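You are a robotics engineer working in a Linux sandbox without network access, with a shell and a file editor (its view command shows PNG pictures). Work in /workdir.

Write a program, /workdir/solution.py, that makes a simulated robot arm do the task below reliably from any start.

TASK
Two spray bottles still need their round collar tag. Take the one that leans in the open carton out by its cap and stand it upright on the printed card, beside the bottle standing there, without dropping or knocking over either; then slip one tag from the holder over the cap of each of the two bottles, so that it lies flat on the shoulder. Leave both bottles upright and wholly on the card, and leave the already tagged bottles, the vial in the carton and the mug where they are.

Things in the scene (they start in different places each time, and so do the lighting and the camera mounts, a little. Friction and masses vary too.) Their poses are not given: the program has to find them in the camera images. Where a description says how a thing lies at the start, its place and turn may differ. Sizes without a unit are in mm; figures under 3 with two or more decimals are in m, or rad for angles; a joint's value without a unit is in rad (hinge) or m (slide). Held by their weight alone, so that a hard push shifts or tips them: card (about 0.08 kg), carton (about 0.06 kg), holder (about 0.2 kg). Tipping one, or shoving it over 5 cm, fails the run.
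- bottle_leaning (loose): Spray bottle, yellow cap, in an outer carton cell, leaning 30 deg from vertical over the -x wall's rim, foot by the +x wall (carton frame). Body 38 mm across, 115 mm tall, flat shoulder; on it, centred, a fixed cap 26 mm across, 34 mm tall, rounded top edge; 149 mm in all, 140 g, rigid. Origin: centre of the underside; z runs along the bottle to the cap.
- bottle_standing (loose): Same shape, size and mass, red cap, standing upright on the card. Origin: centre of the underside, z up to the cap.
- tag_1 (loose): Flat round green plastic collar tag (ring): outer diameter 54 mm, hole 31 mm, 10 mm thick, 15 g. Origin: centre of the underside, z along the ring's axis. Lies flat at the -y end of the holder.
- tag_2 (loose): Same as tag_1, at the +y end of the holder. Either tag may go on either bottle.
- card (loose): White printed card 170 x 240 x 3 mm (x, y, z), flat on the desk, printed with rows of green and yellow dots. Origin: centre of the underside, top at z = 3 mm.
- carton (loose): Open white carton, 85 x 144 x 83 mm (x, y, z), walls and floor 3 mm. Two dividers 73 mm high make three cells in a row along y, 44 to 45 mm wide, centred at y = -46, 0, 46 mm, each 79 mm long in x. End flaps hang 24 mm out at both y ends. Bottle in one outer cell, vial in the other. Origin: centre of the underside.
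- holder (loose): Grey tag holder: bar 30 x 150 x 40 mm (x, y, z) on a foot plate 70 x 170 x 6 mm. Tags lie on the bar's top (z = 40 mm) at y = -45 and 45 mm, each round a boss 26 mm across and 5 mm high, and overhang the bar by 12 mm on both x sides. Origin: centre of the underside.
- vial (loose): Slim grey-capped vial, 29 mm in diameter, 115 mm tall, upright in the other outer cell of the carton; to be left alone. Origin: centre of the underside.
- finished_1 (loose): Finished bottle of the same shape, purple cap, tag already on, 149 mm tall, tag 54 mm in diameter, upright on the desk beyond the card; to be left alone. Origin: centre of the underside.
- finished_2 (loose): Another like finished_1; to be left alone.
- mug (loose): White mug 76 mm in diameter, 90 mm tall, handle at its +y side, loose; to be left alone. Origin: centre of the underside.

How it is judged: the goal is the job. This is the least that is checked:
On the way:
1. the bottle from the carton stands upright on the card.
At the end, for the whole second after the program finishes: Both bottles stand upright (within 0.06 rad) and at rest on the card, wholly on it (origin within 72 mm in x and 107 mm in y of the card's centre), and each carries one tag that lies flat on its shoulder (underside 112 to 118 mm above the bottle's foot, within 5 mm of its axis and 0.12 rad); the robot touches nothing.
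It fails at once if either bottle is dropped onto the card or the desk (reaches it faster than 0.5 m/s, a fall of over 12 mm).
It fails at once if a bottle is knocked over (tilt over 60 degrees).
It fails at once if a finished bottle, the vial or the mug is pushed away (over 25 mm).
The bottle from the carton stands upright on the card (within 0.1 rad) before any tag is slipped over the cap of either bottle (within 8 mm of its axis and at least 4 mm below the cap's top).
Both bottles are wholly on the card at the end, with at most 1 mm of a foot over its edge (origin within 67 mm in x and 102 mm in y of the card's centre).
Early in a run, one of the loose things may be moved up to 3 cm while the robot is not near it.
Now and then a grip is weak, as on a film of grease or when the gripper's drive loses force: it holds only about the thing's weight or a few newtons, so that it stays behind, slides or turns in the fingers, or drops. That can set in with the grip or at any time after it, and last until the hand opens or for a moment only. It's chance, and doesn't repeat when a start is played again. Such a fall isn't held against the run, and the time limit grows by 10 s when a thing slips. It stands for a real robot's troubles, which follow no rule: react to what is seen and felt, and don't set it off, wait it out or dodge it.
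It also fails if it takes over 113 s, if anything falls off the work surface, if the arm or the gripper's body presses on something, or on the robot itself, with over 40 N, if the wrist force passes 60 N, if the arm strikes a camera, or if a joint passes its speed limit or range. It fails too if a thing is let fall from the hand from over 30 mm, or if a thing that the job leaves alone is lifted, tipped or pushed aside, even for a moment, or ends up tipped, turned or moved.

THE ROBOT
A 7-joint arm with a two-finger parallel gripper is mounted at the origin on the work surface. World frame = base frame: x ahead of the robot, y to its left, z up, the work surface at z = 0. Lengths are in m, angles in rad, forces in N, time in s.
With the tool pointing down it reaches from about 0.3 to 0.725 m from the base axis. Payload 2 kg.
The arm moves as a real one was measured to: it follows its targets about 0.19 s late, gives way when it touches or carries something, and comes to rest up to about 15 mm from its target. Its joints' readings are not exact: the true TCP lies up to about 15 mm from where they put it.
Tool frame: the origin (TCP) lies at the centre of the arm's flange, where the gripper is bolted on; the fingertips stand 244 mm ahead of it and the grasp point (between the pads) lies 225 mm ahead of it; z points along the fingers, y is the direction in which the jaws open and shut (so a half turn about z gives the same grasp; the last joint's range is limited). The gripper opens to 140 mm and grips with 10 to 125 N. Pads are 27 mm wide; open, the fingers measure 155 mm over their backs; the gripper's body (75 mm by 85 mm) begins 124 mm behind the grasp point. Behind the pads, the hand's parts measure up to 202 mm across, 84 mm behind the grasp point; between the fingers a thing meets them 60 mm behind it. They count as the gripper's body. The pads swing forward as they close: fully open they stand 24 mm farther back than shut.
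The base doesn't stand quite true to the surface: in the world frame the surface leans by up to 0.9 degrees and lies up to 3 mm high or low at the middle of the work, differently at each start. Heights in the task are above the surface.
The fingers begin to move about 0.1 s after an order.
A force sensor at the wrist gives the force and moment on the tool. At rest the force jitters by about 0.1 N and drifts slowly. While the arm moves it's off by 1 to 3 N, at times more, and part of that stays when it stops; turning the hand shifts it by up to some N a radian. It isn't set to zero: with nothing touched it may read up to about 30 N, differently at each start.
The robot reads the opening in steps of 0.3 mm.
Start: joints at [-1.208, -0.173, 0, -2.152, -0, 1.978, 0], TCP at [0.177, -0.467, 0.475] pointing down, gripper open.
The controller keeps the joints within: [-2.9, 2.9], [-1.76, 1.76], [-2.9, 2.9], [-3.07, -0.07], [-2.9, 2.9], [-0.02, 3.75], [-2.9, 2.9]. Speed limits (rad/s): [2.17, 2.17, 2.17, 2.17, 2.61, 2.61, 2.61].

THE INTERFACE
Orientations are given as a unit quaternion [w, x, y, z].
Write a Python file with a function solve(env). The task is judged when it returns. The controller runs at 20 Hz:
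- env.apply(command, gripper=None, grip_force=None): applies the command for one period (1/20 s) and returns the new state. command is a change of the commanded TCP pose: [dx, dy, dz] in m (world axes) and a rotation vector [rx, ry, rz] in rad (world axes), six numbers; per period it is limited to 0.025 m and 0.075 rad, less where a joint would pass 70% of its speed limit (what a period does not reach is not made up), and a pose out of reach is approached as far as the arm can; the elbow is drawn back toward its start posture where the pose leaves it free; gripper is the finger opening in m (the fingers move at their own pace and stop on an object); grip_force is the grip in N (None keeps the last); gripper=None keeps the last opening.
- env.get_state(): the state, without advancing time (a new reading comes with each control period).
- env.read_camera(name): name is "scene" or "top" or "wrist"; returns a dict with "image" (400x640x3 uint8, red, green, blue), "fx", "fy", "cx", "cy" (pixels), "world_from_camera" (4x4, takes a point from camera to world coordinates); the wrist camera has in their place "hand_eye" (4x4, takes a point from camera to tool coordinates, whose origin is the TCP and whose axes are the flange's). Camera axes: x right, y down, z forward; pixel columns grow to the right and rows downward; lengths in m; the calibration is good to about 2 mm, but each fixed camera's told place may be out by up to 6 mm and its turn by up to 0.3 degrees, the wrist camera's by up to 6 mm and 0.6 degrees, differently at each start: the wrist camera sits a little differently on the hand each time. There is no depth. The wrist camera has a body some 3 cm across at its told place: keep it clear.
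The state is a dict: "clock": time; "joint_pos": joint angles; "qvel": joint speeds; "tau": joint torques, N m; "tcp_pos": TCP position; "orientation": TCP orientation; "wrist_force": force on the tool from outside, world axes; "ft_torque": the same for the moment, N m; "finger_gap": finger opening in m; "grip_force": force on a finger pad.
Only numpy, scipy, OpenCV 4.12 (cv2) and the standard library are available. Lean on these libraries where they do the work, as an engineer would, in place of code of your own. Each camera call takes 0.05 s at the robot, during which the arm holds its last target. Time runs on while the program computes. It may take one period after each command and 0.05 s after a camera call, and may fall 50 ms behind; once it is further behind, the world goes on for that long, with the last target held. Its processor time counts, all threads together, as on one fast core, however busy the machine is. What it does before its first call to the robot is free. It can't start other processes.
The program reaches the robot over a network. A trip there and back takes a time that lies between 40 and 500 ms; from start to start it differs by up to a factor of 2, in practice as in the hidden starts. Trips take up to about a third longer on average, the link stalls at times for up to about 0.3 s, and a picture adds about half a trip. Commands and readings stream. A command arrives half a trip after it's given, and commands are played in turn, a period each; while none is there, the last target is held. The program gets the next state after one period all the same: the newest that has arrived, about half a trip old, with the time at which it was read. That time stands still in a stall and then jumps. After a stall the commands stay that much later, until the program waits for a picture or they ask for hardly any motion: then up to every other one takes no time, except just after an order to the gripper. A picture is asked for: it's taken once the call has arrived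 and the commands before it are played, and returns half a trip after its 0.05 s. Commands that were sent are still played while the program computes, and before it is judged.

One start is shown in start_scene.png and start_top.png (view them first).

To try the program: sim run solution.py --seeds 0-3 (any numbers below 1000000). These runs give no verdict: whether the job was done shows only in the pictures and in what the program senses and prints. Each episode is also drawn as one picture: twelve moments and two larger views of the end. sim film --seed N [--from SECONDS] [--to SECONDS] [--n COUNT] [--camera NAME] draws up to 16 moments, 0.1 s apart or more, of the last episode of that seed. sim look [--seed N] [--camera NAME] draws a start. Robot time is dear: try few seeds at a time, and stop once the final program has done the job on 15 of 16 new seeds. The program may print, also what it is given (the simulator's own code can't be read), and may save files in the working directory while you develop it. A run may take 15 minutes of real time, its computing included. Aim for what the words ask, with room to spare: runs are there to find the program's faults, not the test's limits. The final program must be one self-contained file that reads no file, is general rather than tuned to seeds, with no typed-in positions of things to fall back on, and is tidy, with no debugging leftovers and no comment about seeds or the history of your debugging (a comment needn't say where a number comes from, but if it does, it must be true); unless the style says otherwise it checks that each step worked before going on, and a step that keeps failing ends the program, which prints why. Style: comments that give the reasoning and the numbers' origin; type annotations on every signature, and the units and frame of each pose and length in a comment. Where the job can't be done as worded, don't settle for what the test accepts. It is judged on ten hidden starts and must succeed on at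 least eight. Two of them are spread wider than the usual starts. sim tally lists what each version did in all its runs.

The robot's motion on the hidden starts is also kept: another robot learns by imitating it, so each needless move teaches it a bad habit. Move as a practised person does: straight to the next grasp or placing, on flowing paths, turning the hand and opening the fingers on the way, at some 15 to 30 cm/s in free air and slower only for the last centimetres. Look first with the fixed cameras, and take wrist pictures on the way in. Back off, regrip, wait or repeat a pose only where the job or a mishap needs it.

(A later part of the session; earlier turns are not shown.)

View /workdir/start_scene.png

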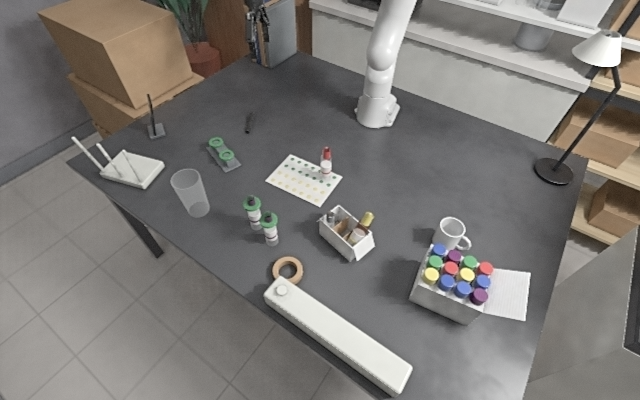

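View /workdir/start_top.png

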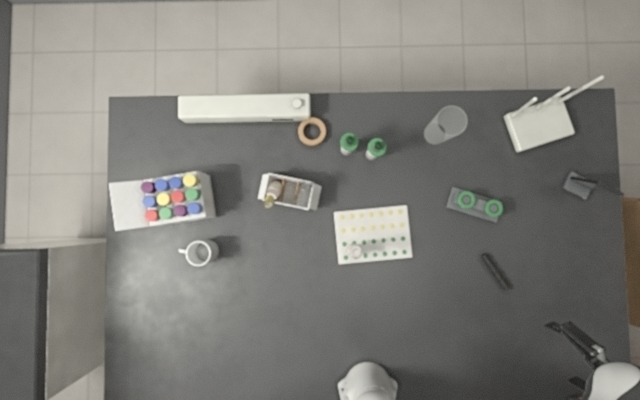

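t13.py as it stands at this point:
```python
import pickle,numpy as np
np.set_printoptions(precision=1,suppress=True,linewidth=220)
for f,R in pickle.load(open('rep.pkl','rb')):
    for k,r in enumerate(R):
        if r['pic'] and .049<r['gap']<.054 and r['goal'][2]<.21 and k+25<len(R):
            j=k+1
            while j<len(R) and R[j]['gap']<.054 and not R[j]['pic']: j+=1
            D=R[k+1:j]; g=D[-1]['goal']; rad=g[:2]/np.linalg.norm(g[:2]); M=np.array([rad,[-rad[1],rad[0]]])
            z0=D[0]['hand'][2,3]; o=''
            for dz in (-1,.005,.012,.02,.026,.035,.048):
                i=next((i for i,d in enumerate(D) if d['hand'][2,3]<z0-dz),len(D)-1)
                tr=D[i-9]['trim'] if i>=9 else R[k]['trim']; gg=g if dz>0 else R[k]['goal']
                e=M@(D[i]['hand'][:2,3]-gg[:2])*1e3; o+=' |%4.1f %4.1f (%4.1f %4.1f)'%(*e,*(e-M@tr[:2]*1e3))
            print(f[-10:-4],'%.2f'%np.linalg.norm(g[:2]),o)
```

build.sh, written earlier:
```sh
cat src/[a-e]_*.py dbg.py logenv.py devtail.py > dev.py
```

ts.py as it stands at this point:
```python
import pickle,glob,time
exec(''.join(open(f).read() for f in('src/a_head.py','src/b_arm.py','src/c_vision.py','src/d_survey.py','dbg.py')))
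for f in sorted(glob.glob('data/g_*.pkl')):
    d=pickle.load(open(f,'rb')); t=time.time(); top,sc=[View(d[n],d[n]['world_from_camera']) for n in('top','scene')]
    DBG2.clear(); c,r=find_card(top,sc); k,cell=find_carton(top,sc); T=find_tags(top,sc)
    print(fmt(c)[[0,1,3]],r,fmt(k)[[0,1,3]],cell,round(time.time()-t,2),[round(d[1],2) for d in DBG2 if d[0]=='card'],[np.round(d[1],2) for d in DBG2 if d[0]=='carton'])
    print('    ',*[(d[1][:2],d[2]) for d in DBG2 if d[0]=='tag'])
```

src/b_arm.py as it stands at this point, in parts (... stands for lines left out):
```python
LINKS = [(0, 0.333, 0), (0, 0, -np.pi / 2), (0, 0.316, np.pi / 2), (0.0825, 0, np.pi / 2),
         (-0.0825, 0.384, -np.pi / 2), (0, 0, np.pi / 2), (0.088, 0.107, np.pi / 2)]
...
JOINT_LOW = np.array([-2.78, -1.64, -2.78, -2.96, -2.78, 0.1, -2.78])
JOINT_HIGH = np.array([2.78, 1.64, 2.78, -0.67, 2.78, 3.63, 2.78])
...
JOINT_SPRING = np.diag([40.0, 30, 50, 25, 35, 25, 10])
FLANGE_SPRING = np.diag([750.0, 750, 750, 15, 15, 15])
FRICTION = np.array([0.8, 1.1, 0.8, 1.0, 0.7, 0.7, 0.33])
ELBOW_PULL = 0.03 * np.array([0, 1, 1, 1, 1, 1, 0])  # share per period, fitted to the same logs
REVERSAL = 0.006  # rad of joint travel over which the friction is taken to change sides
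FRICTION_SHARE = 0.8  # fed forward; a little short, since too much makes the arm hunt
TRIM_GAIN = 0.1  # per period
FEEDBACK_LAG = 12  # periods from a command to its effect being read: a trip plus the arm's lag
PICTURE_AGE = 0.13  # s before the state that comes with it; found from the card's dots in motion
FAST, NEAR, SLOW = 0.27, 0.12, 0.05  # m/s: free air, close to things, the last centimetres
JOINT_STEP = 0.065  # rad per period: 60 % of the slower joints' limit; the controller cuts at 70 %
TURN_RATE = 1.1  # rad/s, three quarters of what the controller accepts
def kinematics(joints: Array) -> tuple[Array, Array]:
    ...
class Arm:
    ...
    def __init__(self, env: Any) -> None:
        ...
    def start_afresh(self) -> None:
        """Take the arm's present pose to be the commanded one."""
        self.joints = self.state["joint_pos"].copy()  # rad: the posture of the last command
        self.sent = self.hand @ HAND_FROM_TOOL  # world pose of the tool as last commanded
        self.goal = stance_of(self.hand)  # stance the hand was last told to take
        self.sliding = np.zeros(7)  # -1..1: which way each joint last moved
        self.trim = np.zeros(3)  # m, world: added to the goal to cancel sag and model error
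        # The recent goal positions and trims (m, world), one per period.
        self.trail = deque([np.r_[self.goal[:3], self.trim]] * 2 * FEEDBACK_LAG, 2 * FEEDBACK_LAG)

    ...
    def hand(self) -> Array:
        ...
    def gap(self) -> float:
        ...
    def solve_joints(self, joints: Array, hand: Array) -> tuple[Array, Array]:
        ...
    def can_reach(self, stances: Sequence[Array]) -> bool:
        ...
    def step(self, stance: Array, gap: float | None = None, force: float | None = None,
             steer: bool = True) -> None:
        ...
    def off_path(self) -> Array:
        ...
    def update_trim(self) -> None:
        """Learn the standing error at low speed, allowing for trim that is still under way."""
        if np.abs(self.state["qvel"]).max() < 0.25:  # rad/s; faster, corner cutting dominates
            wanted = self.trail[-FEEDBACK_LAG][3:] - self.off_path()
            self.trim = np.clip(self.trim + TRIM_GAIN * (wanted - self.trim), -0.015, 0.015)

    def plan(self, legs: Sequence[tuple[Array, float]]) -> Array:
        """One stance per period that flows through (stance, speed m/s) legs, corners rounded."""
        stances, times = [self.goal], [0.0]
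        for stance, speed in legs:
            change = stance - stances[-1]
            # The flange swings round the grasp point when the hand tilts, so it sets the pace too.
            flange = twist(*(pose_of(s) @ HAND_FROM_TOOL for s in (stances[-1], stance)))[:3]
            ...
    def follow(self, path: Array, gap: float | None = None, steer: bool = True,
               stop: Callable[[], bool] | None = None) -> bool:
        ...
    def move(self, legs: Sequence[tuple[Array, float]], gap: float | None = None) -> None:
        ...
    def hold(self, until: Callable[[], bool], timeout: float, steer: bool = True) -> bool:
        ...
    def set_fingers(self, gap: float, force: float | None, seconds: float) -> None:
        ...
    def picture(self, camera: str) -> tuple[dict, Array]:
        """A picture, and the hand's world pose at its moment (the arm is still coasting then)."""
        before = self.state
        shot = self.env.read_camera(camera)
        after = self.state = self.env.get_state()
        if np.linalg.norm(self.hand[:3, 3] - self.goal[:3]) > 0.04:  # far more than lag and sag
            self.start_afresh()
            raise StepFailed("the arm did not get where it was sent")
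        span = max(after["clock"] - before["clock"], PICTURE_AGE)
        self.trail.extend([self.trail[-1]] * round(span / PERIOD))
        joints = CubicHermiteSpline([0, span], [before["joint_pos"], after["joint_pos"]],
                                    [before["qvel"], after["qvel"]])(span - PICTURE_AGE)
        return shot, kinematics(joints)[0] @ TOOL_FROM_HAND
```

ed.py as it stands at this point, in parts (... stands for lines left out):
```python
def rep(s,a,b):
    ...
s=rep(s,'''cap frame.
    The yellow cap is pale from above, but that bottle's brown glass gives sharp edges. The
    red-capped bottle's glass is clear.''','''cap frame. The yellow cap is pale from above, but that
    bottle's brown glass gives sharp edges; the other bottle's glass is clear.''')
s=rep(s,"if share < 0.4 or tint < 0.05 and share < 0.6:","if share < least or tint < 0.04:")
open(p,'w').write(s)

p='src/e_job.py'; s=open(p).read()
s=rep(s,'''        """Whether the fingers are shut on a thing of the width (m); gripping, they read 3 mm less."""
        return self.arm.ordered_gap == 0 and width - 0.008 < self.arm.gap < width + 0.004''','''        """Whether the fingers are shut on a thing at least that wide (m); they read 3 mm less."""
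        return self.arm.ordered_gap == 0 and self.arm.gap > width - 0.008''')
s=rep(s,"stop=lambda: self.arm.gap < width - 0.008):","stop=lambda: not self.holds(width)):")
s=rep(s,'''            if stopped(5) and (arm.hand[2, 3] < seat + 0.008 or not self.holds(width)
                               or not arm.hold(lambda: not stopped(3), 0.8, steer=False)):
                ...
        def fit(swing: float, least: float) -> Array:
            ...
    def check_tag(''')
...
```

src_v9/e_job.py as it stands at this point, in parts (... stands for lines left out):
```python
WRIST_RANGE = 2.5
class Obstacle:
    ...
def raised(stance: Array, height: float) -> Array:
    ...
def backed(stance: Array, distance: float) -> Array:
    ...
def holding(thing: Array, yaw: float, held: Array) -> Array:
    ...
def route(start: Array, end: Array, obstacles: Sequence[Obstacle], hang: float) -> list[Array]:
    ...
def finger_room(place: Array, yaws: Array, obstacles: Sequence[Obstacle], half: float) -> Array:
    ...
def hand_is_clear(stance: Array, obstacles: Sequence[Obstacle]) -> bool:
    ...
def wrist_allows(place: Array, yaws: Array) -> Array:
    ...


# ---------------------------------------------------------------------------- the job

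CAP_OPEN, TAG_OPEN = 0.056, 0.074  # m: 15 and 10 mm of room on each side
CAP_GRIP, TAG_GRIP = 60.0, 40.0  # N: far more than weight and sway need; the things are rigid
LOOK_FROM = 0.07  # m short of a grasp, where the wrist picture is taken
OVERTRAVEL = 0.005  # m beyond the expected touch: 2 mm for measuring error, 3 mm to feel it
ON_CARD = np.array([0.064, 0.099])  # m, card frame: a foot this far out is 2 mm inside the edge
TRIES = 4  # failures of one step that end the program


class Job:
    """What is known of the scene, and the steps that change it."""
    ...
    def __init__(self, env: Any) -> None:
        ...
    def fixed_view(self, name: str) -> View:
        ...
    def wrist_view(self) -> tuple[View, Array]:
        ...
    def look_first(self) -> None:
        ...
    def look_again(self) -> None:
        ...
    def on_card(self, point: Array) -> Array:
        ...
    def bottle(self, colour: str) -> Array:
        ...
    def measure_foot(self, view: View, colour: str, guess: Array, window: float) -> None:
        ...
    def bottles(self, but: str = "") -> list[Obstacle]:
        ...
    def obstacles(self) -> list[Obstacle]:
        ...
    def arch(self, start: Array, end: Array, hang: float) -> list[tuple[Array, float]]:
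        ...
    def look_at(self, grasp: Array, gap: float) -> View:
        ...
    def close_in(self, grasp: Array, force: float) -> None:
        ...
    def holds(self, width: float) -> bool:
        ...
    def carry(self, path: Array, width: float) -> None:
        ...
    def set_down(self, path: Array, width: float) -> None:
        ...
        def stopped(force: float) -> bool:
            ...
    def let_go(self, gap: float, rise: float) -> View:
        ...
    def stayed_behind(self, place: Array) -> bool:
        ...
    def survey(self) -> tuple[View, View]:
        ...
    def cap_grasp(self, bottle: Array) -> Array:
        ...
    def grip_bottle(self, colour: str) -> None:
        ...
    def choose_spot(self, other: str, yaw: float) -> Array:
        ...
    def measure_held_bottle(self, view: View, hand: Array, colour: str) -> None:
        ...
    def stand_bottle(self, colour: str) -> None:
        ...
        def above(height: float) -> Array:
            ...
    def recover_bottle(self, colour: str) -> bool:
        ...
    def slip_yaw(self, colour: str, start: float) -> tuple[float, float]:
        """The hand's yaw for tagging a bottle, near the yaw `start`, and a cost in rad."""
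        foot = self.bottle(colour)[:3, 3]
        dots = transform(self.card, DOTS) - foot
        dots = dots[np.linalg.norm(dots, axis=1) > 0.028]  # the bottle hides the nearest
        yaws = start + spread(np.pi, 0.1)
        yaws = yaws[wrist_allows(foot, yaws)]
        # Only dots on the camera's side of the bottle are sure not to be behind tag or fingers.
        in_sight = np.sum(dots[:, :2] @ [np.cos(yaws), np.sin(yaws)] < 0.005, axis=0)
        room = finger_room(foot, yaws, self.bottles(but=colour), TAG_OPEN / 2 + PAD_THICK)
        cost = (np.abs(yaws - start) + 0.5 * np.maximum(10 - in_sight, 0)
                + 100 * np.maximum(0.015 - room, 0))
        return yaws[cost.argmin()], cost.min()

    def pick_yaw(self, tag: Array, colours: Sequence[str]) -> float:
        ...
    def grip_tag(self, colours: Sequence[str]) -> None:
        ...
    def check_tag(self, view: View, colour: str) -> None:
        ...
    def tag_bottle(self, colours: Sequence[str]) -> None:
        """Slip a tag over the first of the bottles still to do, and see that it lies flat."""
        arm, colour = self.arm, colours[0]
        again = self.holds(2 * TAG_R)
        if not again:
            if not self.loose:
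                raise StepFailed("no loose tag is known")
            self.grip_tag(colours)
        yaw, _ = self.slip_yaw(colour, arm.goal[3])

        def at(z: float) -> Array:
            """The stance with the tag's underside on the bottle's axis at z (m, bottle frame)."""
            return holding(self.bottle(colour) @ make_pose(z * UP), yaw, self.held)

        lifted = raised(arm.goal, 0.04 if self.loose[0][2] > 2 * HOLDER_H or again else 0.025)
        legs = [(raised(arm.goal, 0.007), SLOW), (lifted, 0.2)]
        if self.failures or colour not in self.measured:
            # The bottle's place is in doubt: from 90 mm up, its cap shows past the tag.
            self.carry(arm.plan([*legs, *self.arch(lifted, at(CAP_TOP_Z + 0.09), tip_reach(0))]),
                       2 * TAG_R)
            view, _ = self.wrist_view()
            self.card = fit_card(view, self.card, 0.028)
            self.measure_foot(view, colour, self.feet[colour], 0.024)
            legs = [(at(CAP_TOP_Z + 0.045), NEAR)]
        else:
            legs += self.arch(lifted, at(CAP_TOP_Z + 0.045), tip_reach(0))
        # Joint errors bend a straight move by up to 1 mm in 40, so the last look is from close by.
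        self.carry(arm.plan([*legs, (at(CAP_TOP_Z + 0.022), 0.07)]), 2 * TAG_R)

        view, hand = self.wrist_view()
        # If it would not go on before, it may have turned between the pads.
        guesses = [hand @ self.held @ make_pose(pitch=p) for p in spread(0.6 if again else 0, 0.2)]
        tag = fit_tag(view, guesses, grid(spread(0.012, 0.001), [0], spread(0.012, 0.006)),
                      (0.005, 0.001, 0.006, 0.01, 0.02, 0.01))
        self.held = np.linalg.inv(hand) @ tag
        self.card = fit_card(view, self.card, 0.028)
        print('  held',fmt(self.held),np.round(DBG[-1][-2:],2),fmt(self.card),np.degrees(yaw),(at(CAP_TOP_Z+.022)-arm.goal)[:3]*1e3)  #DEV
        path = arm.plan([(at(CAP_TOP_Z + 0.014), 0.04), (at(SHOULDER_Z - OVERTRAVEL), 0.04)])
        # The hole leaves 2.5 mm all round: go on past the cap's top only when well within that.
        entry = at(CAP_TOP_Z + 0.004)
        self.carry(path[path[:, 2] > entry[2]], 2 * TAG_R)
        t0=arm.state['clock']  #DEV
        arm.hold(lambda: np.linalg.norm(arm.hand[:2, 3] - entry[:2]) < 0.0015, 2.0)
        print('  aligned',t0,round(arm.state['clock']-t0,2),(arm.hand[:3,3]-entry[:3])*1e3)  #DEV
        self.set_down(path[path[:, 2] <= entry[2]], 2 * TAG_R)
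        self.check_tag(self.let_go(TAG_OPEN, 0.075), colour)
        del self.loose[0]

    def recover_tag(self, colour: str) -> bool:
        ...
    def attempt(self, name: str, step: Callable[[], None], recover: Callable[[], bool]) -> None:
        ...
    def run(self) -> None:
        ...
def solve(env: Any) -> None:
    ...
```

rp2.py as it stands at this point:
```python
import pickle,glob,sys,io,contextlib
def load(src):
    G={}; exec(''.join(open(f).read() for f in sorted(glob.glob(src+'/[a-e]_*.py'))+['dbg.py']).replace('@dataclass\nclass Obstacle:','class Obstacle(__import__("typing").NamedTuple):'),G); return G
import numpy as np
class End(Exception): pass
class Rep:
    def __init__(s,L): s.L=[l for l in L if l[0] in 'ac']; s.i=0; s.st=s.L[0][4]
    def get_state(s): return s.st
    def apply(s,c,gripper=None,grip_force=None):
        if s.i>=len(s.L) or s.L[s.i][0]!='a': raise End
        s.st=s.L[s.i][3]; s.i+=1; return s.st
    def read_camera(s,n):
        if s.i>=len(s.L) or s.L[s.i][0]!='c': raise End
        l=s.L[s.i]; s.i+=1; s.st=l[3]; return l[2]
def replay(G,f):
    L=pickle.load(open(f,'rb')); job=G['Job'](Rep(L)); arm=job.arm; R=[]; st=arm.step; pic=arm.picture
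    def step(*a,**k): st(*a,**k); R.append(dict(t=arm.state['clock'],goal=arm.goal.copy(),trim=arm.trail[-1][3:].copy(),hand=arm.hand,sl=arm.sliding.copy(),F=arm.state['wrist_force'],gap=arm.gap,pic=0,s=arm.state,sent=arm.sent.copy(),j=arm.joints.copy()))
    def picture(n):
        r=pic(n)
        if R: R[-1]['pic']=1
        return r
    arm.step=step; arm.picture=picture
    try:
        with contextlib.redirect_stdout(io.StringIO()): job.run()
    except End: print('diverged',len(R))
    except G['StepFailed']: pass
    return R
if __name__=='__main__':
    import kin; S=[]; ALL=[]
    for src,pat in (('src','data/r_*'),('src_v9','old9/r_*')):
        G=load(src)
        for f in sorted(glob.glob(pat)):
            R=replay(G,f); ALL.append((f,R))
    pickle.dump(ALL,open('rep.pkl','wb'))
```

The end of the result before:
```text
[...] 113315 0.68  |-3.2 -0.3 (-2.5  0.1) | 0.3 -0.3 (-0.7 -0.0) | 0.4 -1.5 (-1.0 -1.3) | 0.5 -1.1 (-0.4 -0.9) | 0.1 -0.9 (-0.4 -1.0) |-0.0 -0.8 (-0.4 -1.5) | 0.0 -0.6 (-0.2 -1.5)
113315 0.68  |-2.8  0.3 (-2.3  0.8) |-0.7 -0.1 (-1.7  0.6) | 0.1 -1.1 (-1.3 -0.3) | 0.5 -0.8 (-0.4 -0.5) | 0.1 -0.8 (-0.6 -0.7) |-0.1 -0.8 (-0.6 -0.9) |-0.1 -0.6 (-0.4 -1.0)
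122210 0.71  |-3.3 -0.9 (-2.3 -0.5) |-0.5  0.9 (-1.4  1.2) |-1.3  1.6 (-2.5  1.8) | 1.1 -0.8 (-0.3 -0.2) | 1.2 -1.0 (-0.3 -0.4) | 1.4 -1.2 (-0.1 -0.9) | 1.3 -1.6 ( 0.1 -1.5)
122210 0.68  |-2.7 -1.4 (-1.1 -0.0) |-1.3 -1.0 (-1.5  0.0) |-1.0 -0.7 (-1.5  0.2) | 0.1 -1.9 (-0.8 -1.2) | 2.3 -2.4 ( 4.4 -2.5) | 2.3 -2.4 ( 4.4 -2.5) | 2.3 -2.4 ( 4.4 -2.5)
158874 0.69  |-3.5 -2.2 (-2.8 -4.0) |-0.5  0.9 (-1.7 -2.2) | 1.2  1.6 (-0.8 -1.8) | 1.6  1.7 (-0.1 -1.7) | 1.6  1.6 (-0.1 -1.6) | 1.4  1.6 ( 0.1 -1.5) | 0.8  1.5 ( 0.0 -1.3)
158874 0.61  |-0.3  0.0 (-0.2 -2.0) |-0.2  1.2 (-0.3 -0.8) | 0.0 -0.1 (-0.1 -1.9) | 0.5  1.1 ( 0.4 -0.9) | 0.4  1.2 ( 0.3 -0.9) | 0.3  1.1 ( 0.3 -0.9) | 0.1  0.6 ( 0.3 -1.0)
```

```bash
cd /workdir; cat > ed.py <<'E'
def rep(s,a,b):
    assert s.count(a)==1,(s.count(a),a); return s.replace(a,b)
p='src/b_arm.py'; s=open(p).read()
s=rep(s,'''        """Learn the standing error at low speed, allowing for trim that is still under way."""
        if np.abs(self.state["qvel"]).max() < 0.25:  # rad/s; faster, corner cutting dominates
            wanted = self.trail[-FEEDBACK_LAG][3:] - self.off_path()
''','''        """Learn the standing error at low speed, allowing for trim that is still under way.

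        Cut corners, and joints that stick during a picture, cause errors that pass by
        themselves. Trimming those would overshoot, so learning starts only a lag after them.
        """
        self.calm += 1
        if np.abs(self.state["qvel"]).max() > 0.25:  # rad/s
            self.calm = 0
            self.trim = self.trim * (1 - TRIM_GAIN)  # it belonged to the posture left behind
        elif self.calm > FEEDBACK_LAG:
            wanted = self.trail[-FEEDBACK_LAG][3:] - self.off_path()
''')
s=rep(s,'''        # The recent goal positions''','''        self.calm = 0  # periods since the last fast move or picture
        # The recent goal positions''')
s=rep(s,'''        span = max(after''','''        self.calm = 0
        span = max(after''')
open(p,'w').write(s)
p='src/e_job.py'; s=open(p).read()
s=rep(s,"OVERTRAVEL = 0.005  # m beyond the expected touch: 2 mm for measuring error, 3 mm to feel it","OVERTRAVEL = 0.007  # m beyond the expected touch: 4 mm for measuring error, 3 mm to feel it")
s=rep(s,'''        arm.hold(lambda: np.linalg.norm(arm.hand[:2, 3] - entry[:2]) < 0.0015, 2.0)
''','''        arm.hold(lambda: np.linalg.norm(arm.hand[:2, 3] - entry[:2]) < 0.0016
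                 and arm.hand[2, 3] < entry[2] + 0.014, 2.0)  # a reading from the way down
''')
open(p,'w').write(s)
E
python ed.py; sh build.sh; mkdir -p old10; mv data/r_* old10/; sim run dev.py --seeds 104,108-110 2>&1| grep -v drawn | cut -c1-170; sed -i "s/(('src','data\/r_\*'),('src_v9','old9\/r_\*'))/(('src','data\/r_*'),)/" rp2.py; python rp2.py; python t13.py
```

```text
seed 104: ran (41.45 s, 0.64 s of it while the program computed)
  peaks (forces smoothed over 0.04 s; joint_speed as a share of its limit): {'wrist_N': 6.35, 'joint_speed': 0.52}
  printed:
      cap [536.6 261.6   3.5 -11.7  -0.3   0.8] [-42.7 -46.  126.3  -0.  -30.5   0.2] [0.13 0.88]
      grasp 7.925 [ 1.25 -1.51 -2.68]
      held [-1.8 -0.4 -7.7 -0.   0.5  0. ] [0.22 0.73]
      foot red [45.33 48.79  3.  ] [49. 53.  3.] [654.5  65.8  -1.6  -5.5  -0.7  -0.3] [0.22 0.77]
      set down 13.9583 [ 0.06 -2.13 -2.57] 3.7
      foot yellow [ 31.81 -38.77   3.  ] [ 30. -35.   3.] [654.7  66.1   2.7  -5.5  -0.7  -0.2] [0.23 0.89]
      tag [ 529.9 -287.5   38.5   -5.5   -0.7    0.2] [ 544.97 -277.39   38.38] 68.53290917218708 [0.21 0.6 ]
      grasp 20.275 [ 0.25 -0.54  0.01]
      held [ 2.7  0.1 -9.3 -0.   0.3 -0.1] [0.21 0.76] [655.4  66.6  -0.1  -5.6  -0.6  -0.5] 68.53260900699209 [-0.01 -1.19 -0.29 -0.   -0.   -0.  ]
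      aligned 24.525 0.2 [-0.25 -0.78 13.15]
      set down 26.275 [ 0.46 -0.28 -2.03] 6.6
      seated [ 2.2 -0.2 -1.6 -0.  -1.8  3.5] 27.9333 [0.18 0.83]
      tag [ 510.4 -375.8   37.9   -5.6   -0.6    0.3] [ 526.74 -365.2    38.38] 68.53290917218708 [0.21 0.69]
      grasp 32.3083 [-0.02  0.    0.  ]
      held [  0.7  -0.1 -10.    0.    0.3   0.3] [0.2  0.76] [654.7  65.1  -2.2  -5.6  -0.4  -0.6] 62.800312115772535 [ 0.29 -1.43 -0.1   0.    0.    0.  ]
      aligned 36.5 0.2 [ 0.04  0.52 13.27]
      set down 38.2417 [ 0.09 -0.51 -2.38] 3.2
      seated [ 1.1 -1.9 -1.7 -0.  -2.2  1.9] 39.9417 [0.18 0.79]
    Both bottles stand on the card, each with a tag flat on its shoulder.
    LOG data/r_1799222015986.pkl
seed 108: stopped at 12.82 s: the program stopped with an error, or used up its computing time (12.82 s, 0.48 s of it while the program computed)
  peaks (forces smoothed over 0.04 s; joint_speed as a share of its limit): {'wrist_N': 7.9, 'joint_speed': 0.45}
  printed:
    Traceback (most recent call last):
      File "/workdir/dev.py", line 1510, in solve
        try: _solve(env)
             ~~~~~~^^^^^
      File "/workdir/dev.py", line 1465, in solve
        Job(env).run()
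        ~~~~~~~~~~~~^^
      File "/workdir/dev.py", line 1457, in run
        self.attempt(f"Tagging the {colours[0]}-capped bottle", partial(self.tag_bottle, colours),
        ~~~~~~~~~~~~^^^^^^^^^^^^^^^^^^^^^^^^^^^^^^^^^^^^^^^^^^^^^^^^^^^^^^^^^^^^^^^^^^^^^^^^^^^^^^
      File "/workdir/dev.py", line 1436, in attempt
        step()
        ~~~~^^
      File "/workdir/dev.py", line 1362, in tag_bottle
        self.grip_tag(colours)
        ~~~~~~~~~~~~~^^^^^^^^^
      File "/workdir/dev.py", line 1317, in grip_tag
        yaw = self.pick_yaw(self.loose[0], colours)
      File "/workdir/dev.py", line 1309, in pick_yaw
        + [sum(self.slip_yaw(colour, yaw)[1] for colour in colours) for yaw in yaws])
           ~~~^^^^^^^^^^^^^^^^^^^^^^^^^^^^^^^^^^^^^^^^^^^^^^^^^^^^^
      File "/workdir/dev.py", line 1309, in <genexpr>
        + [sum(self.slip_yaw(colour, yaw)[1] for colour in colours) for yaw in yaws])
               ~~~~~~~~~~~~~^^^^^^^^^^^^^
      File "/workdir/dev.py", line 1294, in slip_yaw
        return yaws[cost.argmin()], cost.min()
                    ~~~~~~~~~~~^^
    ValueError: attempt to get argmin of an empty sequence
      cap [ 563.6 -328.6   -1.5    1.1   -0.6   -0.5] [-42.9 -46.1 126.5  -0.  -30.4   0.1] [0.12 0.82]
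      grasp 5.8833 [ 0.39  1.75 -0.53]
      held [  0.6   0.  -10.8  -0.    0.3  -0. ] [0.14 0.68]
      foot red [-3.69 60.58  3.  ] [-7.51 62.39  3.  ] [501.1 -61.7   1.3  -2.6  -1.4  -0.7] [0.17 0.81]
      set down 11.3167 [ 1.35  0.07 -2.5 ] 3.5
      foot yellow [  6.53 -30.5    3.  ] [  5. -30.   3.] [501.4 -61.4  -1.3  -2.6  -1.5  -0.5] [0.12 0.86]
    LOG data/r_1799221955399.pkl
seed 109: ran (42.1 s, 0.6 s of it while the program computed)
  peaks (forces smoothed over 0.04 s; joint_speed as a share of its limit): {'wrist_N': 7.08, 'joint_speed': 0.42}
  printed:
      cap [493.7 330.3   2.2  21.4  -1.   -2.2] [-42.8 -47.2 125.   -0.  -30.2   1.2] [0.24 0.8 ]
      grasp 10.7917 [ 1.59 -1.43 -1.97]
      held [  1.3   0.4 -10.8   0.    0.5   2.6] [0.39 0.72]
      foot red [-15.4  -56.18   3.  ] [-17.3  -54.81   3.  ] [ 437.8 -110.     5.7   -2.9   -0.9   -1.4] [0.5  0.79]
      set down 16.7583 [ 0.54  1.09 -3.57] 6.1
      foot yellow [-39.38  35.05   3.  ] [-40.  35.   3.] [ 438.5 -109.5    6.5   -2.9   -1.    -1.2] [0.37 0.8 ]
      tag [ 468.7 -318.5   50.4   -2.9   -1.    -1.8] [ 477.9  -313.99   45.69] -83.05765061894157 [0.23 0.9 ]
      grasp 22.4167 [ 0.22 -0.12  0.01]
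      held [-0.4 -0.  -8.7 -0.  -0.   0.3] [0.22 0.78] [ 437.1 -110.2    6.5   -3.    -1.3   -1.3] -94.53580294103708 [-2.27 -0.75  1.89 -0.01  0.    0.  ]
      aligned 26.0 0.27 [ 1.55 -0.4   9.43]
      set down 27.8583 [ 0.18  0.11 -2.71] 24.9
      seated [ 1.7 -1.2 -0.6 -0.   0.6 -1.9] 29.5333 [0.21 0.81]
      tag [ 476.3 -408.9   51.8   -2.9   -1.3   -2.2] [ 486.12 -403.19   45.69] -83.05765061894157 [0.24 0.9 ]
      grasp 33.3583 [-0.11  0.35 -0.01]
      held [ -0.4   0.1 -11.9   0.   -0.   -0.4] [0.23 0.85] [ 436.6 -111.     5.2   -2.9   -1.1   -1.5] -83.09484095334015 [-1.24 -0.01  0.47  0.01 -0.   -0.  ]
      aligned 36.8583 0.49 [ 0.21 -1.49  2.74]
      set down 38.9083 [ 0.24  1.17 -1.84] 18.6
      seated [ 0.7  0.   0.2 -0.1  2.4 -2.7] 40.5833 [0.2  0.85]
    Both bottles stand on the card, each with a tag flat on its shoulder.
    LOG data/r_1799222018622.pkl
    WEAK 81 [(23.37, 13.1, 52.1), (23.88, 13.0, 52.1), (24.39, 13.1, 52.1), (24.88, 13.0, 52.1), (25.9, 13.0, 52.1), (26.4, 13.0, 52.1), (26.9, 13.0, 52.1), (27.4, 13.0, 
seed 110: ran (39.23 s, 0.7 s of it while the program computed)
  peaks (forces smoothed over 0.04 s; joint_speed as a share of its limit): {'wrist_N': 7.18, 'joint_speed': 0.52}
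  printed:
      cap [567.4 295.6   4.2  10.8  -1.6   0.4] [-44.   46.4 127.7   0.  -30.5  -0.1] [0.12 0.78]
      grasp 7.9333 [-0.73 -2.6  -4.87]
      held [ 2.   0.  -8.9 -0.  -0.4  0.7] [0.16 0.74]
      foot red [-26.15  -8.11   3.  ] [-21.22  -4.84   3.  ] [516.   35.2   0.2  -0.2  -1.6  -0.6] [0.52 0.8 ]
      set down 13.2417 [ 0.92 -1.54 -1.21] 4.8
      foot yellow [10.84 78.48  3.  ] [10. 80.  3.] [516.   35.3   0.3  -0.2  -1.6  -0.5] [0.16 0.88]
      tag [ 436.  -299.2   36.7   -0.2   -1.8    0.5] [ 453.95 -283.77   40.24] 78.22962215323857 [0.22 0.61]
      grasp 19.0917 [-0.27  0.47 -0.01]
      held [ 1.3  0.1 -6.1  0.  -0.  -0.3] [0.22 0.67] [516.8  35.1   0.3  -0.3  -1.9  -0.5] 78.22489229284871 [-0.18 -1.4  -0.41 -0.   -0.   -0.  ]
      aligned 23.075 0.09 [ 1.25  0.5  13.89]
      set down 24.6833 [ 1.54  0.25 -0.78] 3.1
      seated [ 2.3 -1.1  0.1 -0.1 -2.   4. ] 26.2 [0.19 0.89]
      tag [ 415.8 -387.4   34.2   -0.2   -2.3    0.7] [ 432.25 -370.48   40.24] 78.22962215323857 [0.22 0.71]
      grasp 30.6417 [-0.19  0.94 -0.02]
      held [ 0.6  0.1 -4.7  0.   0.2  0.3] [0.21 0.74] [515.9  34.2   0.   -0.2  -1.7  -0.7] 78.22369177280125 [-0.61 -1.1  -2.94  0.    0.    0.  ]
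      aligned 34.6833 0.1 [ 1.54  0.39 13.83]
      set down 36.2417 [ 0.45 -0.16 -1.9 ] 11.1
      seated [ 1.4 -1.   0.4  0.1  4.   2.4] 37.75 [0.19 0.9 ]
    Both bottles stand on the card, each with a tag flat on its shoulder.
    LOG data/r_1799222006456.pkl
4 run
786317 0.61  |-0.6  0.8 (-0.7 -1.3) | 0.9  1.4 ( 0.5 -0.3) | 0.9  1.3 ( 0.4 -0.3) | 0.8  1.2 ( 0.5 -0.4) | 0.6  1.0 ( 0.6 -0.5) | 0.4  0.9 ( 0.6 -0.5) | 0.1  0.6 ( 0.5 -0.6)
786317 0.61  |-0.4 -0.0 (-0.2 -2.1) |-0.1  1.8 (-0.1 -0.2) | 0.0  1.0 (-0.0 -0.8) | 0.2  1.3 ( 0.4 -0.4) | 0.1  1.2 ( 0.3 -0.4) | 0.0  1.0 ( 0.2 -0.5) | 0.0  0.7 ( 0.4 -0.5)
794210 0.61  |-0.1 -0.5 ( 0.7 -0.1) |-0.8  0.6 ( 0.0  1.1) |-0.8  0.2 ( 0.1  0.7) |-0.7  0.1 ( 0.3  0.6) |-0.6  0.2 ( 0.4  0.5) |-0.5  0.1 ( 0.5  0.4) |-0.3  0.0 ( 0.7  0.2)
794210 0.63  |-0.8 -0.6 ( 0.4  1.7) |-1.2 -0.6 (-0.2  1.4) |-1.1 -0.7 (-0.2  1.2) |-1.0 -0.6 (-0.0  1.1) |-0.9 -0.5 ( 0.0  0.9) |-0.6 -0.3 ( 0.2  0.8) |-0.4 -0.4 ( 0.4  0.6)
810936 0.71  |-2.9 -0.5 (-2.3 -0.7) | 0.0 -0.8 (-1.1 -0.9) | 1.1 -1.2 (-0.3 -1.4) | 1.9 -0.9 ( 0.3 -1.6) | 1.8 -0.5 ( 0.8 -1.6) | 1.2  0.0 ( 0.9 -1.5) | 0.5 -0.2 ( 0.6 -1.8)
810936 0.68  |-2.6 -1.4 (-1.1 -0.1) | 0.1 -0.3 (-0.1  0.6) | 0.5 -0.8 ( 0.1  0.0) | 1.3 -0.9 ( 0.9 -0.7) | 2.9 -0.4 ( 3.1 -0.7) | 1.3 -0.5 ( 1.5 -0.9) | 0.2 -0.6 ( 0.8 -1.1)
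008828 0.57  |-2.1 -0.1 ( 1.4 -2.3) |-3.0  4.1 (-0.4  1.9) |-4.6  3.7 (-2.3  1.4) |-4.4  2.9 (-2.5  1.1) | 1.5  0.2 ( 0.9  0.8) | 1.4 -0.1 ( 0.8  0.6) | 1.2 -0.2 ( 1.2  0.5)
008828 0.56  |-0.9 -0.6 ( 0.9 -2.9) |-1.2  2.7 ( 0.1  0.2) | 0.1  0.5 ( 0.5  0.3) | 0.3  0.1 ( 0.6  0.1) | 0.4 -0.1 ( 0.7  0.0) | 0.5 -0.3 ( 1.0 -0.1) | 0.3 -0.5 ( 1.0 -0.3)
010299 0.59  |-1.2  1.2 ( 0.8 -1.2) |-1.6  3.7 (-0.3  1.8) |-1.9  2.9 (-0.7  1.2) |-0.5  1.1 ( 0.1  1.2) |-0.3  0.8 ( 0.1  1.0) |-0.2  0.5 ( 0.4  0.8) |-0.1  0.2 ( 0.7  0.6)
010299 0.59  |-1.4  0.4 ( 0.7 -1.5) |-3.6  3.2 (-2.1  1.5) |-2.4  3.1 (-1.1  1.5) | 0.1  1.1 (-0.1  0.8) | 0.4  0.8 ( 0.1  0.7) | 0.6  0.4 ( 0.3  0.4) | 0.4  0.3 ( 0.7  0.3)
010976 0.61  |-0.6 -0.7 (-0.4  0.4) | 0.7 -0.2 ( 0.6  0.7) | 0.5 -1.5 ( 0.3 -0.7) | 0.3 -1.5 ( 0.3 -0.9) | 0.1 -1.2 ( 0.3 -0.9) |-0.0 -0.8 ( 0.3 -1.1) |-0.0 -0.4 ( 0.4 -1.3)
010976 0.61  |-0.8 -0.6 ( 0.2  1.1) |-0.1 -0.2 ( 0.6  1.4) |-0.4  0.1 ( 0.2  1.5) |-0.8  0.1 (-0.0  1.4) |-0.9  0.1 ( 0.1  1.1) |-0.6 -0.1 ( 0.2  0.8) |-0.3 -0.2 ( 0.2  0.5)
019783 0.59  |-0.0 -0.3 ( 0.7 -0.0) |-2.5  0.1 (-1.5  0.5) |-2.1  0.9 (-1.2  1.3) |-0.8  0.7 ( 0.1  1.1) |-0.5  0.2 ( 0.2  0.6) | 0.0 -0.2 ( 0.5  0.4) | 0.1 -0.3 ( 0.8  0.2)
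019783 0.63  |-0.8 -0.7 ( 0.4  1.7) |-1.4 -1.3 (-0.4  0.8) |-1.3  0.2 (-0.4  2.0) |-1.2 -0.3 (-0.5  0.7) |-0.4 -0.9 ( 0.2  0.6) |-0.3 -1.3 ( 0.2  0.3) | 0.0 -1.0 ( 0.6  0.1)
105773 0.46  |-1.0  3.6 ( 0.8  1.2) |-1.0  0.9 ( 0.4  0.2) |-0.5 -0.9 ( 0.7 -1.1) | 0.2 -0.3 ( 1.2 -1.0) | 0.0  0.2 ( 1.0 -1.0) | 0.0  0.2 ( 0.9 -1.1) | 0.2  0.0 ( 1.3 -1.2)
105773 0.46  |-0.9  3.2 ( 0.4  0.5) |-0.5  0.8 ( 0.4 -0.2) |-0.1 -0.8 ( 0.7 -1.3) | 0.1 -0.6 ( 1.1 -1.3) | 0.1  0.0 ( 1.1 -1.2) |-0.0  0.3 ( 0.8 -1.2) |-0.0  0.1 ( 1.0 -1.4)
113315 0.68  |-3.2 -0.3 (-2.5  0.1) | 0.3 -0.3 (-0.7 -0.0) | 0.4 -1.5 (-1.0 -1.3) | 0.5 -1.1 (-0.4 -0.9) | 0.1 -0.9 (-0.4 -1.0) |-0.0 -0.8 (-0.4 -1.5) | 0.0 -0.6 (-0.2 -1.5)
113315 0.68  |-2.8  0.3 (-2.3  0.8) |-0.7 -0.1 (-1.7  0.6) | 0.1 -1.1 (-1.3 -0.3) | 0.5 -0.8 (-0.4 -0.5) | 0.1 -0.8 (-0.6 -0.7) |-0.1 -0.8 (-0.6 -0.9) |-0.1 -0.6 (-0.4 -1.0)
122210 0.71  |-3.3 -0.9 (-2.3 -0.5) |-0.5  0.9 (-1.4  1.2) |-1.3  1.6 (-2.5  1.8) | 1.1 -0.8 (-0.3 -0.2) | 1.2 -1.0 (-0.3 -0.4) | 1.4 -1.2 (-0.1 -0.9) | 1.3 -1.6 ( 0.1 -1.5)
122210 0.68  |-2.7 -1.4 (-1.1 -0.0) |-1.3 -1.0 (-1.5  0.0) |-1.0 -0.7 (-1.5  0.2) | 0.1 -1.9 (-0.8 -1.2) | 2.3 -2.4 ( 4.4 -2.5) | 2.3 -2.4 ( 4.4 -2.5) | 2.3 -2.4 ( 4.4 -2.5)
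158874 0.69  |-3.5 -2.2 (-2.8 -4.0) |-0.5  0.9 (-1.7 -2.2) | 1.2  1.6 (-0.8 -1.8) | 1.6  1.7 (-0.1 -1.7) | 1.6  1.6 (-0.1 -1.6) | 1.4  1.6 ( 0.1 -1.5) | 0.8  1.5 ( 0.0 -1.3)
158874 0.61  |-0.3  0.0 (-0.2 -2.0) |-0.2  1.2 (-0.3 -0.8) | 0.0 -0.1 (-0.1 -1.9) | 0.5  1.1 ( 0.4 -0.9) | 0.4  1.2 ( 0.3 -0.9) | 0.3  1.1 ( 0.3 -0.9) | 0.1  0.6 ( 0.3 -1.0)
Traceback (most recent call last):
  File "/workdir/rp2.py", line 33, in <module>
    R=replay(G,f); ALL.append((f,R))
  File "/workdir/rp2.py", line 24, in replay
    with contextlib.redirect_stdout(io.StringIO()): job.run()
                                                    ~~~~~~~^^
  File "<string>", line 1456, in run
  File "<string>", line 1435, in attempt
  File "<string>", line 1361, in tag_bottle
  File "<string>", line 1316, in grip_tag
  File "<string>", line 1308, in pick_yaw
  File "<string>", line 1308, in <genexpr>
  File "<string>", line 1293, in slip_yaw
ValueError: attempt to get argmin of an empty sequence
```

```bash
cd /workdir; python rp2.py 2>/dev/null; mv data/r_1799221955399.pkl old10/; python rp2.py; python t13.py; cat > ed.py <<'E'
def rep(s,a,b):
    assert s.count(a)==1,(s.count(a),a); return s.replace(a,b)
p='src/e_job.py'; s=open(p).read()
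s=rep(s,'''        yaws = start + spread(np.pi, 0.1)
        yaws = yaws[wrist_allows(foot, yaws)]
''','''        yaws = start + spread(4 * np.pi, 0.1)
        yaws = yaws[wrist_allows(foot, yaws)]
''')
open(p,'w').write(s)
E
python ed.py; sh build.sh
```

```text
006456 0.54  | 0.9 -1.1 ( 0.9 -1.1) |-0.0  0.7 (-0.0  0.7) |-0.2  0.1 (-0.2  0.1) |-0.3  0.3 ( 0.1  0.1) |-0.4  0.3 ( 0.4  0.0) |-0.4  0.2 ( 0.5 -0.2) |-0.1 -0.1 ( 0.9 -0.5)
006456 0.49  | 1.1 -0.6 ( 1.1 -0.6) | 0.3  0.9 ( 0.3  0.9) | 0.0  0.4 ( 0.1  0.4) |-0.3  0.4 ( 0.2  0.3) |-0.2  0.4 ( 0.6  0.2) |-0.3  0.2 ( 0.6  0.1) |-0.1 -0.0 ( 1.0 -0.2)
015986 0.71  |-2.3 -0.6 (-2.3 -0.6) |-0.2 -0.8 (-0.2 -0.8) | 0.0 -1.4 ( 0.1 -1.4) | 0.7 -0.8 ( 0.5 -1.5) | 0.4 -0.4 ( 0.4 -1.5) | 0.4 -0.2 ( 0.4 -1.6) | 0.2 -0.2 ( 0.5 -1.8)
015986 0.68  |-1.2 -0.1 (-1.2 -0.1) | 0.3  0.5 ( 0.3  0.5) | 0.4  0.0 ( 0.4  0.0) | 0.8 -0.7 ( 0.9 -0.8) | 0.5 -0.8 ( 0.8 -1.0) | 0.3 -0.7 ( 0.7 -1.1) | 0.2 -0.5 ( 0.8 -1.3)
018622 0.40  | 0.3 -2.5 ( 0.4 -2.5) | 0.5  0.7 ( 0.5  0.7) |-0.2  0.9 (-0.1  0.9) |-0.3  1.3 ( 0.4  1.0) |-0.4  1.0 ( 0.2  0.9) |-0.2  0.6 ( 0.5  0.6) |-0.1  0.2 ( 0.8  0.4)
018622 0.45  | 0.5 -0.7 ( 0.6 -0.6) | 0.1 -0.6 ( 0.2 -0.5) |-0.2 -0.6 (-0.1 -0.4) |-0.3  1.3 ( 0.4  0.3) |-0.4  1.4 ( 0.3  0.4) |-0.4  1.5 ( 0.5  0.7) |-0.2  1.4 ( 0.9  0.8)
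```

```bash
cd /workdir; cat > t14.py <<'E'
import pickle,numpy as np,sys
exec(open('lib.py').read())
np.set_printoptions(precision=1,suppress=True,linewidth=220)
for f,R in pickle.load(open('rep.pkl','rb')):
    ks=[k for k,r in enumerate(R) if r['pic']]; k=ks[0]; D=R[k:ks[1]+1]; g=pose_of(D[-1]['goal']); print(f)
    for d in D[::3]+R[ks[1]+1:ks[1]+2]: print(round(d['t'],2),'goal',transform(np.linalg.inv(g),d['goal'][:3])*1e3,'hand',fmt(np.linalg.inv(g)@d['hand']),'trim',d['trim']@g[:3,:3]*1e3,np.abs(d['s']['qvel']).max().round(2),round(d['gap']*1e3))
E
python t14.py
```

```text
data/r_1799222006456.pkl
5.25 goal [-11.1   1.6  73.9] hand [-12.   -4.7  91.1  -2.2   1.5  -2.2] trim [0. 0. 0.] 0.44 56
5.88 goal [-10.1   1.5  71.2] hand [-11.8   1.   70.6  -2.2   2.7  -1.1] trim [0. 0. 0.] 0.01 56
6.02 goal [-6.5  1.  61.6] hand [-11.7   1.2  70.7  -2.2   2.6  -1.1] trim [0. 0. 0.] 0.01 56
6.18 goal [-2.1  0.3 45.6] hand [-10.3   0.7  70.6  -2.    2.4  -1.2] trim [0. 0. 0.] 0.23 56
6.33 goal [-0.2  0.  28.3] hand [-5.8  1.2 67.8 -1.4  1.5 -1.2] trim [0. 0. 0.] 0.47 56
6.47 goal [ 0.   0.  13.8] hand [-0.8  0.1 58.9 -0.6  0.5 -1. ] trim [0. 0. 0.] 0.63 56
6.63 goal [0.  0.  4.6] hand [-0.8 -3.8 38.9  0.3 -0.1 -0.9] trim [0. 0. 0.] 0.92 56
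6.78 goal [ 0.  -0.   0.8] hand [-5.1 -5.5 19.9  0.5  0.2 -0.8] trim [0. 0. 0.] 1.13 56
6.92 goal [ 0. -0.  0.] hand [-7.9 -6.5  7.3  0.4  1.  -0.9] trim [0. 0. 0.] 1.02 56
7.08 goal [ 0. -0.  0.] hand [-5.5 -6.4 -0.2  0.1  1.2 -0.8] trim [0. 0. 0.] 0.49 56
7.22 goal [ 0. -0.  0.] hand [-3.5 -5.1 -2.3  0.   1.2 -0.6] trim [0. 0. 0.] 0.2 56
7.38 goal [ 0. -0.  0.] hand [-3.3 -3.8 -2.9  0.1  1.2 -0.6] trim [0. 0. 0.] 0.07 56
7.53 goal [ 0. -0.  0.] hand [-3.6 -2.9 -3.1  0.2  1.2 -0.5] trim [0. 0. 0.] 0.03 56
7.67 goal [ 0. -0.  0.] hand [-3.6 -2.6 -3.3  0.2  1.2 -0.5] trim [0. 0. 0.] 0.02 56
7.83 goal [ 0. -0.  0.] hand [-3.6 -2.5 -3.4  0.2  1.2 -0.5] trim [0. 0. 0.] 0.01 56
7.97 goal [ 0. -0.  0.] hand [-3.6 -2.4 -3.5  0.2  1.2 -0.4] trim [1.  0.7 0.9] 0.01 56
8.12 goal [ 0. -0.  0.] hand [-3.6 -2.2 -3.6  0.2  1.2 -0.4] trim [1.  0.7 0.9] 0.01 56
8.59 goal [ 0.2 -0.   0.2] hand [-2.1 -1.6 -3.1  0.1  1.1 -0.4] trim [1.  0.7 0.9] 0.0 23
data/r_1799222015986.pkl
5.12 goal [-11.6  -0.8  75.2] hand [ -9.8 -13.1 100.6  -1.8  -0.   -1.6] trim [-0.  0.  0.] 0.48 56
5.88 goal [-10.6  -0.7  72.6] hand [-13.1  -2.2  71.2  -1.4   1.5  -0.7] trim [-0.  0.  0.] 0.01 56
6.01 goal [-7.  -0.5 62.9] hand [-13.3  -1.9  71.4  -1.3   1.5  -0.7] trim [-0.  0.  0.] 0.0 56
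6.16 goal [-2.4 -0.2 46.9] hand [-13.1  -2.   71.5  -1.3   1.5  -0.7] trim [-0.  0.  0.] 0.09 56
6.33 goal [-0.2 -0.  29.6] hand [-10.   -2.1  71.2  -1.1   0.9  -0.8] trim [-0.  0.  0.] 0.25 56
6.48 goal [-0.  -0.  14.8] hand [-5.  -0.3 66.4 -0.7  0.2 -0.6] trim [-0.  0.  0.] 0.37 56
6.6 goal [ 0.  -0.   5.1] hand [-0.  -0.4 57.7 -0.3 -0.3 -0.4] trim [-0.  0.  0.] 0.41 56
6.78 goal [ 0. -0.  1.] hand [ 3.6 -2.7 37.   0.1 -0.5 -0.4] trim [-0.  0.  0.] 0.46 56
6.89 goal [-0.  0.  0.] hand [ 2.7 -4.3 22.5  0.2 -0.3 -0.4] trim [-0.  0.  0.] 0.47 56
7.07 goal [-0.  0.  0.] hand [-0.1 -5.   6.4  0.2  0.1 -0.3] trim [-0.  0.  0.] 0.32 56
7.22 goal [-0.  0.  0.] hand [-0.9 -3.7 -0.4  0.1  0.5 -0.1] trim [-0.  0.  0.] 0.22 56
7.36 goal [-0.  0.  0.] hand [-1.3 -2.1 -2.1  0.1  0.7  0.1] trim [-0.  0.  0.] 0.12 56
7.53 goal [-0.  0.  0.] hand [-1.8 -0.2 -2.5  0.1  0.7  0.1] trim [-0.  0.  0.] 0.13 56
7.67 goal [-0.  0.  0.] hand [-0.9 -0.6 -2.8  0.1  0.6  0. ] trim [-0.  0.  0.] 0.15 56
7.83 goal [-0.  0.  0.] hand [-0.3 -1.2 -3.   0.1  0.5 -0. ] trim [-0.  0.  0.] 0.15 56
7.96 goal [-0.  0.  0.] hand [-0.1 -1.3 -3.1  0.1  0.5 -0. ] trim [0.  0.3 0.8] 0.15 56
8.12 goal [-0.  0.  0.] hand [ 0.1 -1.2 -3.1  0.1  0.4 -0. ] trim [0.  0.3 0.8] 0.14 56
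8.74 goal [0.1 0.  0.2] hand [ 0.6 -0.2 -2.3  0.1  0.2  0.2] trim [0.  0.3 0.8] 0.03 23
data/r_1799222018622.pkl
5.27 goal [-10.6  -1.9  75.9] hand [ -14.2   -9.7   99.6 -178.1   -1.5    0.3] trim [0. 0. 0.] 0.48 56
6.02 goal [-10.5  -1.9  75.7] hand [-13.8  -4.   72.  179.7  -1.5  -0.4] trim [0. 0. 0.] 0.01 56
6.17 goal [-10.2  -1.8  74.8] hand [-13.9  -3.7  71.9 179.7  -1.5  -0.4] trim [0. 0. 0.] 0.0 56
6.29 goal [-9.7 -1.8 73.4] hand [-13.6  -3.9  72.1 179.8  -1.5  -0.4] trim [0. 0. 0.] 0.06 56
6.47 goal [-9.2 -1.7 71.8] hand [ -12.6   -5.2   73.7 -179.1   -1.6   -0.3] trim [0. 0. 0.] 0.27 56
6.62 goal [-8.7 -1.6 70.3] hand [ -11.5   -5.1   77.1 -174.9   -2.7   -1.7] trim [0. 0. 0.] 0.59 56
6.78 goal [-8.1 -1.5 68.8] hand [ -10.4   -5.5   78.9 -168.1   -4.6   -5. ] trim [0. 0. 0.] 0.81 56
6.91 goal [-7.6 -1.4 67.2] hand [ -10.4   -6.6   78.1 -161.    -6.4   -8.9] trim [0. 0. 0.] 0.76 56
7.07 goal [-7.1 -1.3 65.7] hand [  -9.9   -7.6   75.3 -152.3   -7.8  -13.6] trim [0. 0. 0.] 0.72 56
7.22 goal [-6.6 -1.2 64.1] hand [ -10.3   -7.5   72.4 -143.7   -8.5  -17.8] trim [0. 0. 0.] 0.78 56
7.35 goal [-6.  -1.1 62.6] hand [ -10.4   -6.5   70.7 -135.6   -8.4  -21.2] trim [0. 0. 0.] 0.78 56
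7.52 goal [-5.5 -1.  61.1] hand [  -9.7   -5.3   68.7 -125.2   -7.6  -24.9] trim [0. 0. 0.] 0.74 56
7.67 goal [-5.  -0.9 59.5] hand [  -8.8   -4.4   66.4 -115.4   -6.2  -27.7] trim [0. 0. 0.] 0.69 56
7.81 goal [-4.5 -0.8 58. ] hand [  -8.    -3.6   64.2 -107.2   -4.6  -29.4] trim [0. 0. 0.] 0.63 56
7.96 goal [-3.9 -0.7 56.4] hand [ -7.   -2.6  61.4 -98.   -2.6 -30.6] trim [0. 0. 0.] 0.57 56
8.11 goal [-3.4 -0.6 54.9] hand [ -5.7  -1.3  58.5 -88.9  -0.4 -30.9] trim [0. 0. 0.] 0.55 56
8.27 goal [-2.9 -0.5 53.4] hand [ -6.1  -0.2  56.6 -80.6   1.5 -30.8] trim [0. 0. 0.] 0.55 56
8.4 goal [-2.3 -0.4 51.8] hand [ -3.6   0.1  55.6 -73.    3.3 -29.8] trim [0. 0. 0.] 0.62 56
8.55 goal [-1.8 -0.3 50.3] hand [ -1.1   2.2  51.9 -64.    5.1 -27.8] trim [0. 0. 0.] 0.66 56
8.71 goal [-1.3 -0.2 48.8] hand [  0.2   4.2  47.8 -54.4   6.7 -25. ] trim [0. 0. 0.] 0.7 56
8.86 goal [-0.8 -0.1 47.2] hand [  1.5   5.3  45.  -45.1   7.5 -21.6] trim [0. 0. 0.] 0.75 56
9.03 goal [-0.3 -0.1 43.6] hand [  3.2   5.6  42.7 -34.9   7.5 -17.3] trim [0. 0. 0.] 0.82 56
9.18 goal [-0.  -0.  33.4] hand [  4.5   5.1  41.3 -25.9   6.7 -13. ] trim [0. 0. 0.] 0.89 56
9.32 goal [ 0.   0.  18.9] hand [  5.6   3.7  40.3 -17.2   5.2  -8.5] trim [0. 0. 0.] 1.0 56
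9.45 goal [0.  0.  7.4] hand [  5.9   1.7  39.7 -10.5   3.4  -4.9] trim [0. 0. 0.] 0.99 56
9.62 goal [0.  0.  1.9] hand [ 4.5 -1.5 35.6 -4.   1.1 -1.5] trim [0. 0. 0.] 0.63 56
9.74 goal [0.  0.  0.1] hand [ 2.6 -3.  29.6 -1.8  0.1 -0.6] trim [0. 0. 0.] 0.36 56
9.93 goal [ 0. -0.  0.] hand [-0.1 -2.5 16.2 -0.1 -0.2 -0.3] trim [0. 0. 0.] 0.41 56
10.07 goal [ 0. -0.  0.] hand [-1.8 -2.6  6.3  0.1  0.  -0.2] trim [0. 0. 0.] 0.3 56
10.22 goal [ 0. -0.  0.] hand [-1.6 -2.6  0.   0.1  0.2 -0.1] trim [0. 0. 0.] 0.13 56
10.37 goal [ 0. -0.  0.] hand [-0.8 -2.3 -2.1  0.1  0.3 -0. ] trim [0. 0. 0.] 0.03 56
10.52 goal [ 0. -0.  0.] hand [-0.2 -1.9 -2.2  0.1  0.3 -0. ] trim [0. 0. 0.] 0.0 56
10.65 goal [ 0. -0.  0.] hand [-0.2 -1.9 -2.2  0.1  0.3 -0. ] trim [0. 0. 0.] 0.0 56
10.79 goal [ 0. -0.  0.] hand [-0.2 -1.9 -2.2  0.1  0.3 -0. ] trim [0.  0.4 0.4] 0.0 56
10.79 goal [ 0. -0.  0.] hand [-0.2 -1.9 -2.2  0.1  0.3 -0. ] trim [0.  0.5 0.6] 0.0 56
11.78 goal [ 0.1 -0.   0.2] hand [ 0.3 -1.5 -2.   0.1  0.2  0. ] trim [0.  0.5 0.6] 0.0 23
```

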